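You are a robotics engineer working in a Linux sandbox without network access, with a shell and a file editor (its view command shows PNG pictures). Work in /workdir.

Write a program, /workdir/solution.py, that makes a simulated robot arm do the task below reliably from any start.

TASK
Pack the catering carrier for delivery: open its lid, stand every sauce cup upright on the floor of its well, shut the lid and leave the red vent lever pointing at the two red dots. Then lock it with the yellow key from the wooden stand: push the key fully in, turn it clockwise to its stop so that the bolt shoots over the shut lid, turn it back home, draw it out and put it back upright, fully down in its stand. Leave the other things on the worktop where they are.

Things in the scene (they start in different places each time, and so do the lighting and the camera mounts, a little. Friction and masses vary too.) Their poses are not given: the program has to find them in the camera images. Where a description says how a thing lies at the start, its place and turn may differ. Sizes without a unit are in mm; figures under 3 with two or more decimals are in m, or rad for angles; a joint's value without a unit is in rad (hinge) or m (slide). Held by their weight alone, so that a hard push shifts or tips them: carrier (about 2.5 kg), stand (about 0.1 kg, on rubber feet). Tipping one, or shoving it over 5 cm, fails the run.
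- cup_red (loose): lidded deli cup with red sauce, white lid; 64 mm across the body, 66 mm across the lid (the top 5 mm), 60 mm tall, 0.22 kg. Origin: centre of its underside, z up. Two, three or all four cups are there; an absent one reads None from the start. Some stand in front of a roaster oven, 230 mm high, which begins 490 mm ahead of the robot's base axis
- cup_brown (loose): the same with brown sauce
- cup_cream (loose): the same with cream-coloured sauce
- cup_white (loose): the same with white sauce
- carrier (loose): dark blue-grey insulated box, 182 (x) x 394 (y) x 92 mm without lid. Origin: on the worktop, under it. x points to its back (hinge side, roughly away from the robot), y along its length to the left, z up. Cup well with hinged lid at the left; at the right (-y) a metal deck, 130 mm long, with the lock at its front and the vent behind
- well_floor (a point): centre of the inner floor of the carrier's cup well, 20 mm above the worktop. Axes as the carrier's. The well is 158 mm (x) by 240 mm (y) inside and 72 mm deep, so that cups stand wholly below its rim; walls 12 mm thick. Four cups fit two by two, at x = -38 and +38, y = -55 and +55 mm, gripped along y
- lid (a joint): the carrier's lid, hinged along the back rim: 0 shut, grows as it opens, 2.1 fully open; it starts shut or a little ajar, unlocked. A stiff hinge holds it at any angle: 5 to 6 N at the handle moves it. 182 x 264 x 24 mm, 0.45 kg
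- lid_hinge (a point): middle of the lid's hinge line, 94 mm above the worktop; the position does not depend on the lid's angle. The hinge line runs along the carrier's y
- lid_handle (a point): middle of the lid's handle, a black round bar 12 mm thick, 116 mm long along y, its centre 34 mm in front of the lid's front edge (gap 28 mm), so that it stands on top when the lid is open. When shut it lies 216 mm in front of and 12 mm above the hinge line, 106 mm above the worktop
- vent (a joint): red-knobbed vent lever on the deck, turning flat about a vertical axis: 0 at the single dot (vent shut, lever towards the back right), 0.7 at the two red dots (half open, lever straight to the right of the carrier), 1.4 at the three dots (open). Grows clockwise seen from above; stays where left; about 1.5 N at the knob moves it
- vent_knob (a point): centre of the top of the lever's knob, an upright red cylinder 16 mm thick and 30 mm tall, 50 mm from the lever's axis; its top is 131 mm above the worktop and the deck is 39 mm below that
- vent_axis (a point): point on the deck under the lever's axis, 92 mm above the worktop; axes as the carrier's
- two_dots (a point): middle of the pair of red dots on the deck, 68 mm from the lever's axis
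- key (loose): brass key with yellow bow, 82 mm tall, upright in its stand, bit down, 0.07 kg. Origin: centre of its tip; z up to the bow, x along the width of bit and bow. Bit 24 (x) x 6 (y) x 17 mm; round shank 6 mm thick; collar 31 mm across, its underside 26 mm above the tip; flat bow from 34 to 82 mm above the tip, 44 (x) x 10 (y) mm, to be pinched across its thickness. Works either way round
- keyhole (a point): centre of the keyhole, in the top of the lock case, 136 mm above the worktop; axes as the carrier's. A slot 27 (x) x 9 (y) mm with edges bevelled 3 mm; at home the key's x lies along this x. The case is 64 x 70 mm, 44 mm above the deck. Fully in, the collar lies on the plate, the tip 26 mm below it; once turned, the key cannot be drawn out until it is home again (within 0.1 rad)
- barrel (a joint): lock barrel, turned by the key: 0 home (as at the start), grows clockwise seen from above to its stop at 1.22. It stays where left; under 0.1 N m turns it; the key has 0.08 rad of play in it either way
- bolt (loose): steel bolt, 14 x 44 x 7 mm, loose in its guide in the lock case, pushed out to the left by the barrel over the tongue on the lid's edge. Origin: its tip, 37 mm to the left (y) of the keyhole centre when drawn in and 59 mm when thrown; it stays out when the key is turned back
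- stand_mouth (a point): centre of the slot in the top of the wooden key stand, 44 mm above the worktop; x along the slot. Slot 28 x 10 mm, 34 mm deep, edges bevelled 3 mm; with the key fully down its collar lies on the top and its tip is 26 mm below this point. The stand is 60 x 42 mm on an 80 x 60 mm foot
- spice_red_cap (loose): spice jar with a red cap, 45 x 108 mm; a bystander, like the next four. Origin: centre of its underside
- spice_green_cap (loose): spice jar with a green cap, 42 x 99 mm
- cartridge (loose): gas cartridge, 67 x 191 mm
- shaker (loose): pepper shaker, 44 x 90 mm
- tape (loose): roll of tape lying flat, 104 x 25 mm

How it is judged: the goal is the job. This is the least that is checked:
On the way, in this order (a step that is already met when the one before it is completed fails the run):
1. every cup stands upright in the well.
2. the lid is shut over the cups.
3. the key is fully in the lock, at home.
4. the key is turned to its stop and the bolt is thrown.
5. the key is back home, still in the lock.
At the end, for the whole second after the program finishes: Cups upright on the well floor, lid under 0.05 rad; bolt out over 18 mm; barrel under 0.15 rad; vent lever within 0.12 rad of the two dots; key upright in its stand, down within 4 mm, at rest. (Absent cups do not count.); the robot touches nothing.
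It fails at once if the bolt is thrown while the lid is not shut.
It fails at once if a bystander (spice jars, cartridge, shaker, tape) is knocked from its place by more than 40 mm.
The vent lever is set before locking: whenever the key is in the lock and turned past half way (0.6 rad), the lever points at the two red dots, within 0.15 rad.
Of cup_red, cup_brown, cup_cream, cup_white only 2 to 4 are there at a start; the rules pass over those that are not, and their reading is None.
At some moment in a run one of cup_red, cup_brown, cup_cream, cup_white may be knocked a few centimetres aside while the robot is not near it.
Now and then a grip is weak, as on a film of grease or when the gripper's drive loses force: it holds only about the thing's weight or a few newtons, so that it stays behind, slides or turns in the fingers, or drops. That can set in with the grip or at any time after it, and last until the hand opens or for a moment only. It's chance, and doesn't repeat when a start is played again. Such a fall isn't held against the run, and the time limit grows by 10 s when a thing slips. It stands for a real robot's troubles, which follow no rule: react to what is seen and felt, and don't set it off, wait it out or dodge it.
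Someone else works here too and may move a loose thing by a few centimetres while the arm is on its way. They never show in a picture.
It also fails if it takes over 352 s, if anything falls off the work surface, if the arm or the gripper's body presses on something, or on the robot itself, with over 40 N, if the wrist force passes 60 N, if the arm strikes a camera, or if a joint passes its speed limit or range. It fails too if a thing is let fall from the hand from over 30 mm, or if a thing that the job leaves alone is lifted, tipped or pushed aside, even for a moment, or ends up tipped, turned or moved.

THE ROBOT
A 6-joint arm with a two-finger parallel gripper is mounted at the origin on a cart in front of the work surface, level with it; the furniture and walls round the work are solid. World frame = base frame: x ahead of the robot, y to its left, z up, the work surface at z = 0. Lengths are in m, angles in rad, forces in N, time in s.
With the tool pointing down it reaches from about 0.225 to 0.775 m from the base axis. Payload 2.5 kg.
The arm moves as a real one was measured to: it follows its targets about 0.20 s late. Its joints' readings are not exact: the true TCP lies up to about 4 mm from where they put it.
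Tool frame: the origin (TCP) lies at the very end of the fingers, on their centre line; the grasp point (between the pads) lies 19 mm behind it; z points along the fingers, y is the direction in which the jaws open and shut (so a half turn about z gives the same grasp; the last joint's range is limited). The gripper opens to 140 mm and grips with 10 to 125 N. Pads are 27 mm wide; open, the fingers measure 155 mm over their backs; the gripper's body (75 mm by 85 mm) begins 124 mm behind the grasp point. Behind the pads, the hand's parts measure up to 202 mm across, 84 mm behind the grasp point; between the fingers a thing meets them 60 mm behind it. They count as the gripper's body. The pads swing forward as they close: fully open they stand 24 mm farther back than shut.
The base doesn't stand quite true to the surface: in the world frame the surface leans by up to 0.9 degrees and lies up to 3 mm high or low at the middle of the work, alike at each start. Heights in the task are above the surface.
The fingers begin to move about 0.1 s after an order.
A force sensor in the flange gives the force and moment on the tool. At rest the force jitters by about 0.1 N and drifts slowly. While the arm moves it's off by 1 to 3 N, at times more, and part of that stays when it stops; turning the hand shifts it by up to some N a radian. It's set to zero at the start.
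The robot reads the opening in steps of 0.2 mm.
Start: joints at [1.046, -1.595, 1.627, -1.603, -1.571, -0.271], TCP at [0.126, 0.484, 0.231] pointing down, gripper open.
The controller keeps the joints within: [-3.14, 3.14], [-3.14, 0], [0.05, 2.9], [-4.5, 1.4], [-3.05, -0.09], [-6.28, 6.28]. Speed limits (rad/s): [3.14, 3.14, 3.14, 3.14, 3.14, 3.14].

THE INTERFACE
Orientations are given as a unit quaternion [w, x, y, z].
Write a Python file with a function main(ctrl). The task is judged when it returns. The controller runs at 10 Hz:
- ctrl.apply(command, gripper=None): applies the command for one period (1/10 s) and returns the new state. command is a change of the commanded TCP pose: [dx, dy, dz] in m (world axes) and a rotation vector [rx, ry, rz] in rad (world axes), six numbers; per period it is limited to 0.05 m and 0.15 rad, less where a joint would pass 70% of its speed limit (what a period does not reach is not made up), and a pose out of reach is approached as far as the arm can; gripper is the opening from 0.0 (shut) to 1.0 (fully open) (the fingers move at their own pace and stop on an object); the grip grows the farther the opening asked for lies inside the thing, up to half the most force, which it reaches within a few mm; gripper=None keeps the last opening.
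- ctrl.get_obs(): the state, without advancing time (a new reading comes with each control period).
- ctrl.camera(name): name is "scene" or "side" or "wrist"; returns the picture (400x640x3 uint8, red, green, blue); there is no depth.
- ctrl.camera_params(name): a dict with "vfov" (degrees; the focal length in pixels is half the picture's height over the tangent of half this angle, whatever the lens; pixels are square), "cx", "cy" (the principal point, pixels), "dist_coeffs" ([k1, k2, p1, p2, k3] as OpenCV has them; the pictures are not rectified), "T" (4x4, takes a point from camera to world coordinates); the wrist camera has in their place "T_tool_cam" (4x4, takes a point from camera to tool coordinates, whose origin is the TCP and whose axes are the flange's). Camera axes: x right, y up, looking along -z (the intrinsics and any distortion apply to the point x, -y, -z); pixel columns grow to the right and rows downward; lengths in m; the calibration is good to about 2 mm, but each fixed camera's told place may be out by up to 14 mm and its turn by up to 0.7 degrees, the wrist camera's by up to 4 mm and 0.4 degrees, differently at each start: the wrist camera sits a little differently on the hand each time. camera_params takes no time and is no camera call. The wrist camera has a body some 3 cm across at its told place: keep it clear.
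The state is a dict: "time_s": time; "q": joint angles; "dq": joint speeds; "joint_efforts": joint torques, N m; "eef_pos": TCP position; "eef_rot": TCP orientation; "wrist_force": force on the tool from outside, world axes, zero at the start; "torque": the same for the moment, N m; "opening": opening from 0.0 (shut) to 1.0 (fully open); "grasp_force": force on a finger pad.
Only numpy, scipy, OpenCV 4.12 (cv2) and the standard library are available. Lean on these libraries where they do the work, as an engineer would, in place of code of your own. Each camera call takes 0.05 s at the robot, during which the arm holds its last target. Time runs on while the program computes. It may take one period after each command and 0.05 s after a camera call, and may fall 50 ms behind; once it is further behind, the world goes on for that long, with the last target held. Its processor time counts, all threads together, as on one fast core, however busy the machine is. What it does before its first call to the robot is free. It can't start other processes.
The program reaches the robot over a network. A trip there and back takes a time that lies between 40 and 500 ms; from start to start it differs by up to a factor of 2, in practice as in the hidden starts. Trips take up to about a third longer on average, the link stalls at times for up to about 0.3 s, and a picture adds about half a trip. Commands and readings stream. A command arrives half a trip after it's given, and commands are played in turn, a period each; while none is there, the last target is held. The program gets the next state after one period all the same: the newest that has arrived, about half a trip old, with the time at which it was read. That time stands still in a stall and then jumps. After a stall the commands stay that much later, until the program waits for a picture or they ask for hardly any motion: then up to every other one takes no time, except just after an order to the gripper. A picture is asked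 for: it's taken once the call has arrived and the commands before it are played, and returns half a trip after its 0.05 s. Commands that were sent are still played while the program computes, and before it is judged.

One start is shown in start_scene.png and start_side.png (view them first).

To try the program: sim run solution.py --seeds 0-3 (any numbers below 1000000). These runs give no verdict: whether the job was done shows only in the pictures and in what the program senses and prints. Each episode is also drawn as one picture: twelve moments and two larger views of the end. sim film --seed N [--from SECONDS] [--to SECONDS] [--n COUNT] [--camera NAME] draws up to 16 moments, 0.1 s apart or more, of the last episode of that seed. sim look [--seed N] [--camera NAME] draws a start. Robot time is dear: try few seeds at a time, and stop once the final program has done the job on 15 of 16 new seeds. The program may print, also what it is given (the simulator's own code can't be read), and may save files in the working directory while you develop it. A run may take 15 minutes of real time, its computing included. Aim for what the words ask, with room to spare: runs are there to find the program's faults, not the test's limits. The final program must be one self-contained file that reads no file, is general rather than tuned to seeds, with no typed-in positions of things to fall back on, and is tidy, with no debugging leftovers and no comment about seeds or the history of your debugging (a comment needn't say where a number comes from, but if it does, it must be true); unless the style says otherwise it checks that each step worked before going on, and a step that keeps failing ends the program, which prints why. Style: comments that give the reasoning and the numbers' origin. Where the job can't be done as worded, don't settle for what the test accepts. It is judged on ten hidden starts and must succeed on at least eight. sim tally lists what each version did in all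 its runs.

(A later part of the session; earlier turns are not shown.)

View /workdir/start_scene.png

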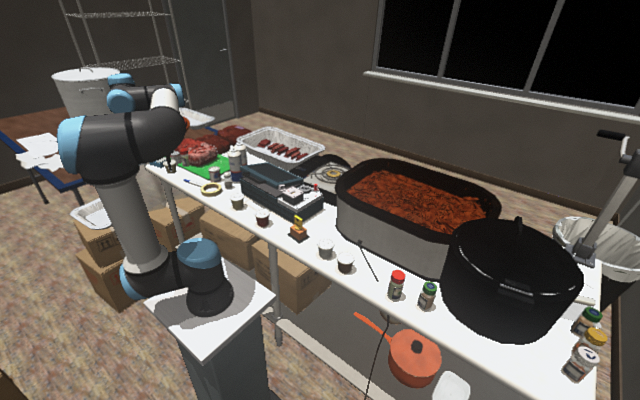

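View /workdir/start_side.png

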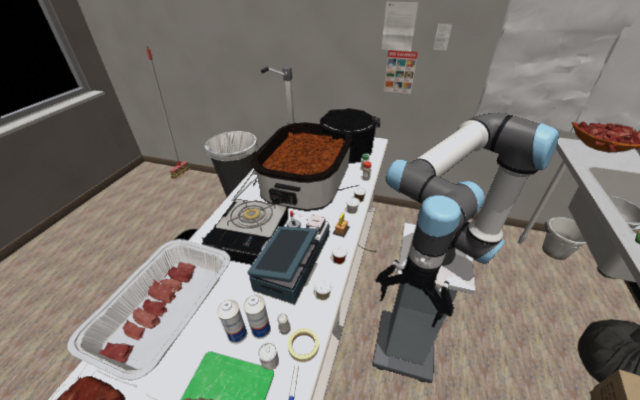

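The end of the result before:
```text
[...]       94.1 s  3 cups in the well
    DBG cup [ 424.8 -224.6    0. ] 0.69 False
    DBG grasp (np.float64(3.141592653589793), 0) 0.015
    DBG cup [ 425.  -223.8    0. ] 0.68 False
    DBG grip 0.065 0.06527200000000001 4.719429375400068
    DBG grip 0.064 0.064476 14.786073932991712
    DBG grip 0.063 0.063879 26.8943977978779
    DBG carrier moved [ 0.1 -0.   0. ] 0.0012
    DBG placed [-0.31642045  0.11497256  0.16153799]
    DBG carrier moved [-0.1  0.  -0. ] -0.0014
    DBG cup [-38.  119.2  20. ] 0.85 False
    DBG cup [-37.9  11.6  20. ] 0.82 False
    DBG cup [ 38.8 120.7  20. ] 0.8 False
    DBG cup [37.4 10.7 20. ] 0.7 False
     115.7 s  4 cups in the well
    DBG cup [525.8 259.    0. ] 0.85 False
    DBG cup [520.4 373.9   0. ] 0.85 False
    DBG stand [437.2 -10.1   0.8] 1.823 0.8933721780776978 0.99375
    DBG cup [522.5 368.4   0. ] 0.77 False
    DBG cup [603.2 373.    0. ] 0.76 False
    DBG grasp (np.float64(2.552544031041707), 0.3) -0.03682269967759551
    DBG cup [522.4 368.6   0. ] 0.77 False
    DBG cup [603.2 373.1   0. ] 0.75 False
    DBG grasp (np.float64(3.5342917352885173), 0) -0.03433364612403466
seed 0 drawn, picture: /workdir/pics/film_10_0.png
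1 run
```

```bash
cd /workdir; cat > dev/show.py <<'E'
import sys,pickle,cv2,numpy as np
d=pickle.load(open('data/%s.pkl'%sys.argv[1],'rb'));S=d['shots'];ts=np.array([s[2]['time_s'] for s in S])
if ':' in sys.argv[2]:
    a,b=map(float,sys.argv[2].split(':'));I=np.flatnonzero((ts>=a)&(ts<=b))[:12]
else: I=[np.argmin(abs(ts-float(t))) for t in sys.argv[2:]]
ims=[]
for i in I:
    im=S[i][1][...,::-1].copy();cv2.putText(im,'%d: %.1f'%(i,ts[i]),(5,20),0,.7,(0,255,0),2);ims.append(im)
while len(ims)%3: ims.append(0*ims[0])
cv2.imwrite('data/m.png',np.vstack([np.hstack(ims[i:i+3]) for i in range(0,len(ims),3)]))
E
cat > dev/lg.py <<'E'
import sys,pickle,numpy as np
from scipy.spatial.transform import Rotation as R
d=pickle.load(open('data/%s.pkl'%sys.argv[1],'rb'));a,b=float(sys.argv[2]),float(sys.argv[3]);k=int(sys.argv[4]) if len(sys.argv)>4 else 1
p=d['log'][0][2]['eef_pos'].copy()
f=lambda v,s:' '.join(s%x for x in v)
for i,(c,g,o) in enumerate(d['log']):
    p+=c[:3]
    if a<=o['time_s']<=b and i%k==0:
        M=R.from_quat(np.roll(o['eef_rot'],-1)).as_matrix()
        print('%.1f'%o['time_s'],'cz %.1f'%(p[2]*1e3),'|',f(o['eef_pos']*1e3,'%.1f'),'%.3f'%(np.arctan2(M[1,0],M[0,0])%(2*np.pi)),'|',f(o['wrist_force'],'%.1f'),'|',f(o['torque'],'%.2f'),'| %.1f %.1f %.1f'%(g*140,o['opening']*140,o['grasp_force']))
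E
python3 dev/show.py a_0 15 18 30 40.5 42.5 47 115.6 118 128; python3 dev/lg.py a_0 19 28 2; python3 dev/lg.py a_0 44 53 2;  python3 dev/lg.py a_0 130.5 132
```

View /workdir/data/m.png

```text
19.2 cz 151.5 | 430.7 310.8 163.8 1.620 | -2.4 0.4 -0.0 | -0.03 1.03 0.00 | 32.0 32.0 0.0
19.4 cz 144.8 | 434.0 310.9 157.8 1.620 | -2.7 -0.1 -0.7 | -0.04 1.04 -0.01 | 32.0 32.0 0.0
19.6 cz 139.7 | 438.0 311.1 150.8 1.620 | -2.0 0.2 0.0 | -0.03 1.01 0.01 | 32.0 32.0 0.0
19.8 cz 139.7 | 441.7 311.2 144.1 1.620 | -2.5 0.2 -0.4 | -0.03 1.03 -0.01 | 32.0 32.0 0.0
20.0 cz 139.7 | 443.7 311.2 140.5 1.620 | -2.4 0.3 0.1 | -0.02 1.03 -0.01 | 32.0 32.0 0.0
20.1 cz 139.7 | 444.1 311.3 139.8 1.620 | -2.6 0.2 0.1 | -0.03 1.02 -0.00 | 11.0 32.0 0.0
20.4 cz 139.7 | 444.2 311.3 139.7 1.620 | -2.5 0.3 0.2 | -0.04 1.02 -0.00 | 11.0 29.7 0.0
20.6 cz 139.7 | 443.7 311.3 139.3 1.620 | -8.7 -1.0 1.4 | -0.44 2.62 -0.14 | 11.0 11.3 9.6
20.7 cz 139.7 | 443.7 311.3 139.3 1.620 | -8.7 -0.8 1.5 | -0.42 2.61 -0.14 | 10.0 11.3 9.6
21.0 cz 139.7 | 443.7 311.3 139.3 1.620 | -9.6 -1.3 2.3 | -0.52 2.79 -0.17 | 10.0 10.7 20.0
21.1 cz 140.3 | 443.7 311.3 139.4 1.620 | -9.6 -1.2 2.1 | -0.52 2.79 -0.18 | 10.0 10.7 20.0
21.4 cz 144.9 | 443.7 311.3 139.4 1.620 | -9.0 -1.0 1.1 | -0.46 2.77 -0.14 | 10.0 10.7 19.9
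21.6 cz 153.7 | 443.9 311.3 140.3 1.620 | -6.2 0.3 -4.4 | -0.08 2.76 0.07 | 10.0 10.7 19.6
21.8 cz 165.9 | 445.4 311.4 145.4 1.620 | -6.9 0.7 -4.4 | -0.07 3.13 0.07 | 10.0 10.7 19.6
22.0 cz 180.9 | 448.4 311.6 154.3 1.620 | -10.9 -0.4 -3.4 | -0.39 4.05 -0.11 | 10.0 10.7 19.8
22.1 cz 197.6 | 453.4 312.0 166.2 1.620 | -11.9 -1.2 -2.8 | -0.50 4.14 -0.16 | 10.0 10.7 19.8
22.4 cz 215.3 | 461.2 312.5 181.9 1.620 | -11.9 -0.9 -1.6 | -0.55 3.98 -0.18 | 10.0 10.7 19.7
22.6 cz 232.9 | 469.1 313.0 195.5 1.620 | -12.0 -2.0 -0.7 | -0.57 3.95 -0.19 | 10.0 10.7 19.6
22.7 cz 249.6 | 479.0 313.7 209.5 1.620 | -11.8 -1.8 0.5 | -0.63 3.82 -0.23 | 10.0 10.7 19.5
23.0 cz 264.5 | 495.1 314.6 228.5 1.620 | -11.8 -1.5 0.1 | -0.64 3.52 -0.22 | 10.0 10.7 19.3
23.2 cz 276.9 | 513.2 315.7 245.5 1.620 | -11.7 -1.4 2.3 | -0.61 3.28 -0.21 | 10.0 10.7 19.3
23.4 cz 286.3 | 533.9 316.8 261.0 1.620 | -10.2 -1.3 2.6 | -0.55 3.01 -0.18 | 10.0 10.7 19.0
23.6 cz 292.6 | 556.6 318.1 274.2 1.620 | -9.3 -1.1 4.0 | -0.45 2.66 -0.13 | 10.0 10.7 19.4
23.8 cz 295.9 | 580.8 319.4 284.8 1.620 | -9.9 -0.6 7.3 | -0.35 2.12 -0.08 | 10.0 10.7 19.9
24.0 cz 296.4 | 605.5 320.7 292.1 1.620 | -6.4 0.0 5.0 | -0.14 1.73 0.03 | 10.0 10.7 19.9
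24.1 cz 294.8 | 617.6 321.3 294.1 1.620 | -7.8 0.2 2.7 | -0.06 2.01 0.08 | 10.0 10.7 20.0
24.4 cz 291.9 | 652.5 323.0 296.3 1.620 | -6.5 0.9 2.1 | 0.11 1.98 0.17 | 10.0 10.7 19.9
24.6 cz 288.3 | 670.2 323.9 295.6 1.620 | -5.7 1.2 2.1 | 0.15 1.89 0.19 | 10.0 10.7 19.8
24.8 cz 285.0 | 688.5 324.8 293.2 1.620 | -5.7 1.0 1.5 | 0.22 1.81 0.23 | 10.0 10.7 19.7
24.9 cz 282.5 | 703.0 325.5 290.2 1.620 | -4.7 1.3 1.7 | 0.25 1.64 0.24 | 10.0 10.7 19.7
25.2 cz 281.7 | 716.5 326.1 286.4 1.620 | -5.4 1.2 0.8 | 0.29 1.87 0.27 | 10.0 10.7 19.6
25.4 cz 281.7 | 724.6 326.5 283.7 1.620 | -5.2 1.5 0.8 | 0.29 1.86 0.28 | 10.0 10.7 19.7
25.6 cz 281.7 | 729.1 326.7 282.0 1.620 | -5.0 1.2 0.5 | 0.29 1.82 0.28 | 10.0 10.7 19.6
25.8 cz 281.7 | 730.1 326.7 281.6 1.620 | -5.2 1.4 1.0 | 0.27 1.91 0.26 | 10.0 10.7 19.6
26.0 cz 281.7 | 730.2 326.7 281.6 1.620 | -5.5 1.0 0.8 | 0.19 1.93 0.24 | 10.0 10.7 19.6
26.1 cz 281.7 | 730.3 326.7 281.6 1.620 | -5.3 1.0 0.8 | 0.19 1.92 0.22 | 10.0 10.7 19.6
26.4 cz 281.7 | 730.3 326.7 281.6 1.620 | -5.4 0.9 0.9 | 0.20 1.93 0.23 | 32.0 10.7 19.6
26.5 cz 281.7 | 730.3 326.7 281.6 1.620 | -5.2 1.2 1.1 | 0.20 1.93 0.22 | 32.0 10.7 19.6
26.7 cz 281.7 | 730.5 326.4 281.7 1.620 | -2.7 0.2 -0.2 | -0.04 1.04 0.00 | 32.0 32.0 0.0
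26.9 cz 298.0 | 730.6 326.4 281.7 1.620 | -2.6 0.0 -0.2 | -0.03 1.03 -0.01 | 32.0 32.0 0.0
27.2 cz 319.8 | 729.2 326.3 284.0 1.620 | -2.5 0.2 -0.2 | -0.03 1.02 -0.00 | 32.0 32.0 0.0
27.4 cz 325.9 | 725.8 326.2 289.7 1.620 | -1.9 0.1 -1.4 | -0.03 1.02 -0.00 | 140.0 32.0 0.0
27.6 cz 328.9 | 716.6 325.9 306.6 1.620 | -2.3 0.1 -0.7 | -0.02 1.03 0.00 | 140.0 32.0 0.0
27.8 cz 333.8 | 707.0 325.2 322.0 1.628 | -2.2 0.6 0.1 | -0.02 0.99 0.01 | 140.0 46.0 0.0
27.9 cz 338.8 | 696.0 321.4 326.2 1.689 | -2.9 -0.3 -0.4 | -0.03 0.99 -0.00 | 140.0 89.7 0.0
44.1 cz 53.5 | 390.4 275.5 24.5 3.142 | -11.0 -9.5 2.2 | -0.41 0.44 -0.10 | 64.0 64.7 18.2
44.3 cz 92.6 | 390.1 275.3 30.4 3.142 | -11.6 -9.6 -3.0 | -0.30 0.38 -0.09 | 64.0 64.7 18.3
44.5 cz 131.7 | 390.3 275.4 53.3 3.142 | -10.3 -9.0 -2.1 | -0.29 0.37 -0.09 | 64.0 64.7 18.3
44.7 cz 156.1 | 390.8 275.6 89.1 3.142 | -10.8 -9.8 -2.8 | -0.30 0.38 -0.08 | 64.0 64.7 18.3
44.9 cz 161.1 | 392.8 275.8 127.6 3.142 | -10.9 -9.4 -2.2 | -0.31 0.47 -0.08 | 64.0 64.7 18.3
45.1 cz 161.1 | 405.9 276.3 150.8 3.147 | -11.8 -9.9 -1.0 | -0.33 0.51 -0.08 | 64.0 64.7 18.3
45.3 cz 161.1 | 435.7 277.4 159.7 3.156 | -10.9 -9.1 -2.0 | -0.30 0.43 -0.08 | 64.0 64.7 18.3
45.5 cz 161.2 | 479.9 279.1 161.3 3.169 | -11.2 -10.7 -2.3 | -0.32 0.39 -0.09 | 64.0 64.7 18.3
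45.7 cz 161.2 | 517.2 280.4 161.4 3.181 | -10.5 -9.5 -1.6 | -0.31 0.29 -0.08 | 64.0 64.7 18.3
45.9 cz 161.2 | 543.2 281.3 161.1 3.189 | -10.4 -9.5 -1.9 | -0.31 0.26 -0.08 | 64.0 64.7 18.3
46.1 cz 161.2 | 551.7 281.5 160.9 3.192 | -10.8 -9.9 -1.5 | -0.32 0.35 -0.09 | 64.0 64.7 18.3
46.3 cz 161.2 | 553.0 281.6 161.0 3.192 | -11.2 -9.8 -1.9 | -0.33 0.38 -0.08 | 64.0 64.7 18.3
46.8 cz 158.8 | 553.2 281.6 161.0 3.192 | -11.2 -9.8 -1.7 | -0.32 0.42 -0.09 | 64.0 64.7 18.3
47.0 cz 151.6 | 557.9 279.5 160.0 3.192 | -11.7 -9.5 -1.9 | -0.28 0.47 -0.09 | 64.0 64.7 18.3
47.2 cz 139.3 | 571.2 273.3 156.2 3.192 | -10.7 -9.5 -1.7 | -0.31 0.39 -0.09 | 64.0 64.7 18.3
47.4 cz 131.8 | 586.7 265.9 145.7 3.191 | -10.2 -9.8 -1.3 | -0.35 0.31 -0.09 | 64.0 64.7 18.3
47.6 cz 131.8 | 591.6 263.5 135.8 3.191 | -11.0 -9.9 -2.1 | -0.34 0.35 -0.09 | 64.0 64.7 18.3
47.8 cz 131.8 | 592.4 263.1 132.3 3.191 | -10.5 -10.1 -1.4 | -0.34 0.38 -0.08 | 64.0 64.7 18.3
48.0 cz 131.8 | 592.6 263.1 131.7 3.191 | -10.8 -10.0 -1.5 | -0.32 0.37 -0.09 | 64.0 64.7 18.3
48.2 cz 129.4 | 592.5 263.1 131.6 3.191 | -10.6 -9.9 -1.4 | -0.32 0.37 -0.09 | 64.0 64.7 18.3
48.4 cz 119.9 | 592.6 263.1 131.2 3.191 | -10.4 -9.5 -1.3 | -0.32 0.37 -0.08 | 64.0 64.7 18.3
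48.6 cz 110.4 | 592.7 263.1 126.0 3.191 | -10.8 -10.1 -1.1 | -0.32 0.38 -0.08 | 64.0 64.7 18.3
48.8 cz 100.8 | 592.8 263.0 117.0 3.191 | -10.8 -9.7 -1.6 | -0.33 0.37 -0.09 | 64.0 64.7 18.3
49.0 cz 91.3 | 592.9 262.9 107.1 3.191 | -10.4 -10.0 -1.0 | -0.34 0.37 -0.08 | 64.0 64.7 18.3
49.2 cz 81.8 | 593.0 262.9 98.0 3.191 | -11.0 -9.5 -1.4 | -0.31 0.37 -0.09 | 64.0 64.7 18.3
49.4 cz 72.2 | 593.1 262.8 88.4 3.191 | -10.7 -10.3 -1.3 | -0.33 0.36 -0.08 | 64.0 64.7 18.3
49.6 cz 62.7 | 593.2 262.7 78.9 3.191 | -10.6 -9.2 -1.1 | -0.33 0.37 -0.08 | 64.0 64.7 18.3
49.8 cz 53.2 | 593.4 262.7 69.0 3.191 | -10.4 -10.2 -1.5 | -0.33 0.36 -0.08 | 64.0 64.7 18.3
50.0 cz 50.8 | 593.4 262.6 60.3 3.191 | -10.5 -9.6 -1.5 | -0.33 0.37 -0.09 | 64.0 64.7 18.3
50.2 cz 50.8 | 593.4 262.5 52.6 3.191 | -10.9 -9.6 -1.9 | -0.33 0.37 -0.09 | 64.0 64.7 18.3
50.4 cz 50.8 | 593.5 262.5 50.9 3.191 | -10.4 -9.6 -1.5 | -0.32 0.37 -0.09 | 64.0 64.7 18.3
50.6 cz 49.9 | 593.5 262.5 50.7 3.191 | -10.7 -9.7 -1.5 | -0.32 0.37 -0.09 | 64.0 64.7 18.3
50.7 cz 48.8 | 593.5 262.5 50.6 3.191 | -10.8 -9.8 -1.4 | -0.33 0.38 -0.08 | 64.0 64.7 18.3
51.0 cz 47.6 | 593.5 262.5 49.6 3.191 | -10.7 -9.7 -1.7 | -0.33 0.38 -0.09 | 64.0 64.7 18.3
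51.2 cz 46.4 | 593.6 262.5 48.7 3.191 | -10.7 -10.0 -1.7 | -0.33 0.37 -0.08 | 64.0 64.7 18.3
51.4 cz 45.3 | 593.6 262.5 47.6 3.191 | -10.9 -10.0 -1.4 | -0.32 0.38 -0.09 | 64.0 64.7 18.3
51.6 cz 47.4 | 594.1 262.6 47.3 3.191 | -12.9 -10.0 9.7 | -0.57 1.09 -0.11 | 64.0 64.7 19.0
51.8 cz 47.4 | 594.5 262.7 47.1 3.191 | -14.6 -10.8 18.0 | -0.78 1.61 -0.11 | 78.0 64.7 19.4
52.0 cz 47.4 | 593.9 262.6 47.0 3.191 | -10.8 -10.2 0.2 | -0.34 0.40 -0.08 | 78.0 74.6 0.0
52.2 cz 50.3 | 593.7 262.5 47.3 3.191 | -10.8 -10.0 -0.5 | -0.33 0.37 -0.09 | 78.0 78.0 0.0
52.4 cz 64.9 | 593.7 262.5 47.4 3.191 | -10.7 -10.0 -0.1 | -0.33 0.39 -0.08 | 78.0 78.0 0.0
52.6 cz 88.2 | 593.6 262.5 50.8 3.191 | -10.5 -9.9 -0.7 | -0.33 0.38 -0.09 | 78.0 78.0 0.0
52.8 cz 108.6 | 593.6 262.5 61.8 3.191 | -10.2 -9.3 -1.0 | -0.32 0.37 -0.08 | 78.0 78.0 0.0
130.6 cz 141.7 | 453.6 373.2 149.1 3.164 | -11.7 -9.6 0.1 | -0.33 0.44 -0.08 | 84.0 101.1 0.0
130.7 cz 138.3 | 466.4 373.2 147.6 3.195 | -12.6 -10.3 0.1 | -0.35 0.49 -0.09 | 84.0 84.0 0.0
130.8 cz 135.0 | 484.8 373.5 145.5 3.241 | -11.6 -10.4 -0.2 | -0.35 0.46 -0.10 | 84.0 84.0 0.0
130.9 cz 125.5 | 503.8 373.6 143.3 3.288 | -10.1 -10.7 0.9 | -0.36 0.42 -0.10 | 84.0 84.0 0.0
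131.0 cz 109.9 | 530.7 373.8 139.9 3.355 | -10.8 -11.7 0.2 | -0.39 0.31 -0.09 | 84.0 84.0 0.0
131.1 cz 95.1 | 554.2 373.7 135.3 3.412 | -10.1 -12.0 -0.4 | -0.39 0.30 -0.10 | 84.0 84.0 0.0
131.2 cz 81.1 | 575.4 373.6 125.8 3.465 | -9.7 -12.4 0.7 | -0.40 0.25 -0.10 | 84.0 84.0 0.0
131.3 cz 74.1 | 588.6 373.5 114.1 3.497 | -9.2 -12.2 0.4 | -0.41 0.25 -0.11 | 84.0 84.0 0.0
131.4 cz 74.1 | 596.6 373.4 101.3 3.517 | -9.6 -12.5 0.6 | -0.42 0.25 -0.12 | 84.0 84.0 0.0
131.5 cz 74.1 | 600.8 373.3 87.0 3.529 | -9.4 -13.3 -0.0 | -0.44 0.30 -0.11 | 84.0 84.0 0.0
131.6 cz 74.1 | 602.7 373.3 83.0 3.531 | -26.4 -17.8 47.9 | -4.12 4.30 -0.98 | 84.0 84.0 23.9
131.7 cz 74.1 | 605.1 373.6 82.0 3.533 | -22.5 -18.0 57.0 | -4.56 2.63 -0.84 | 84.0 84.0 28.5
```

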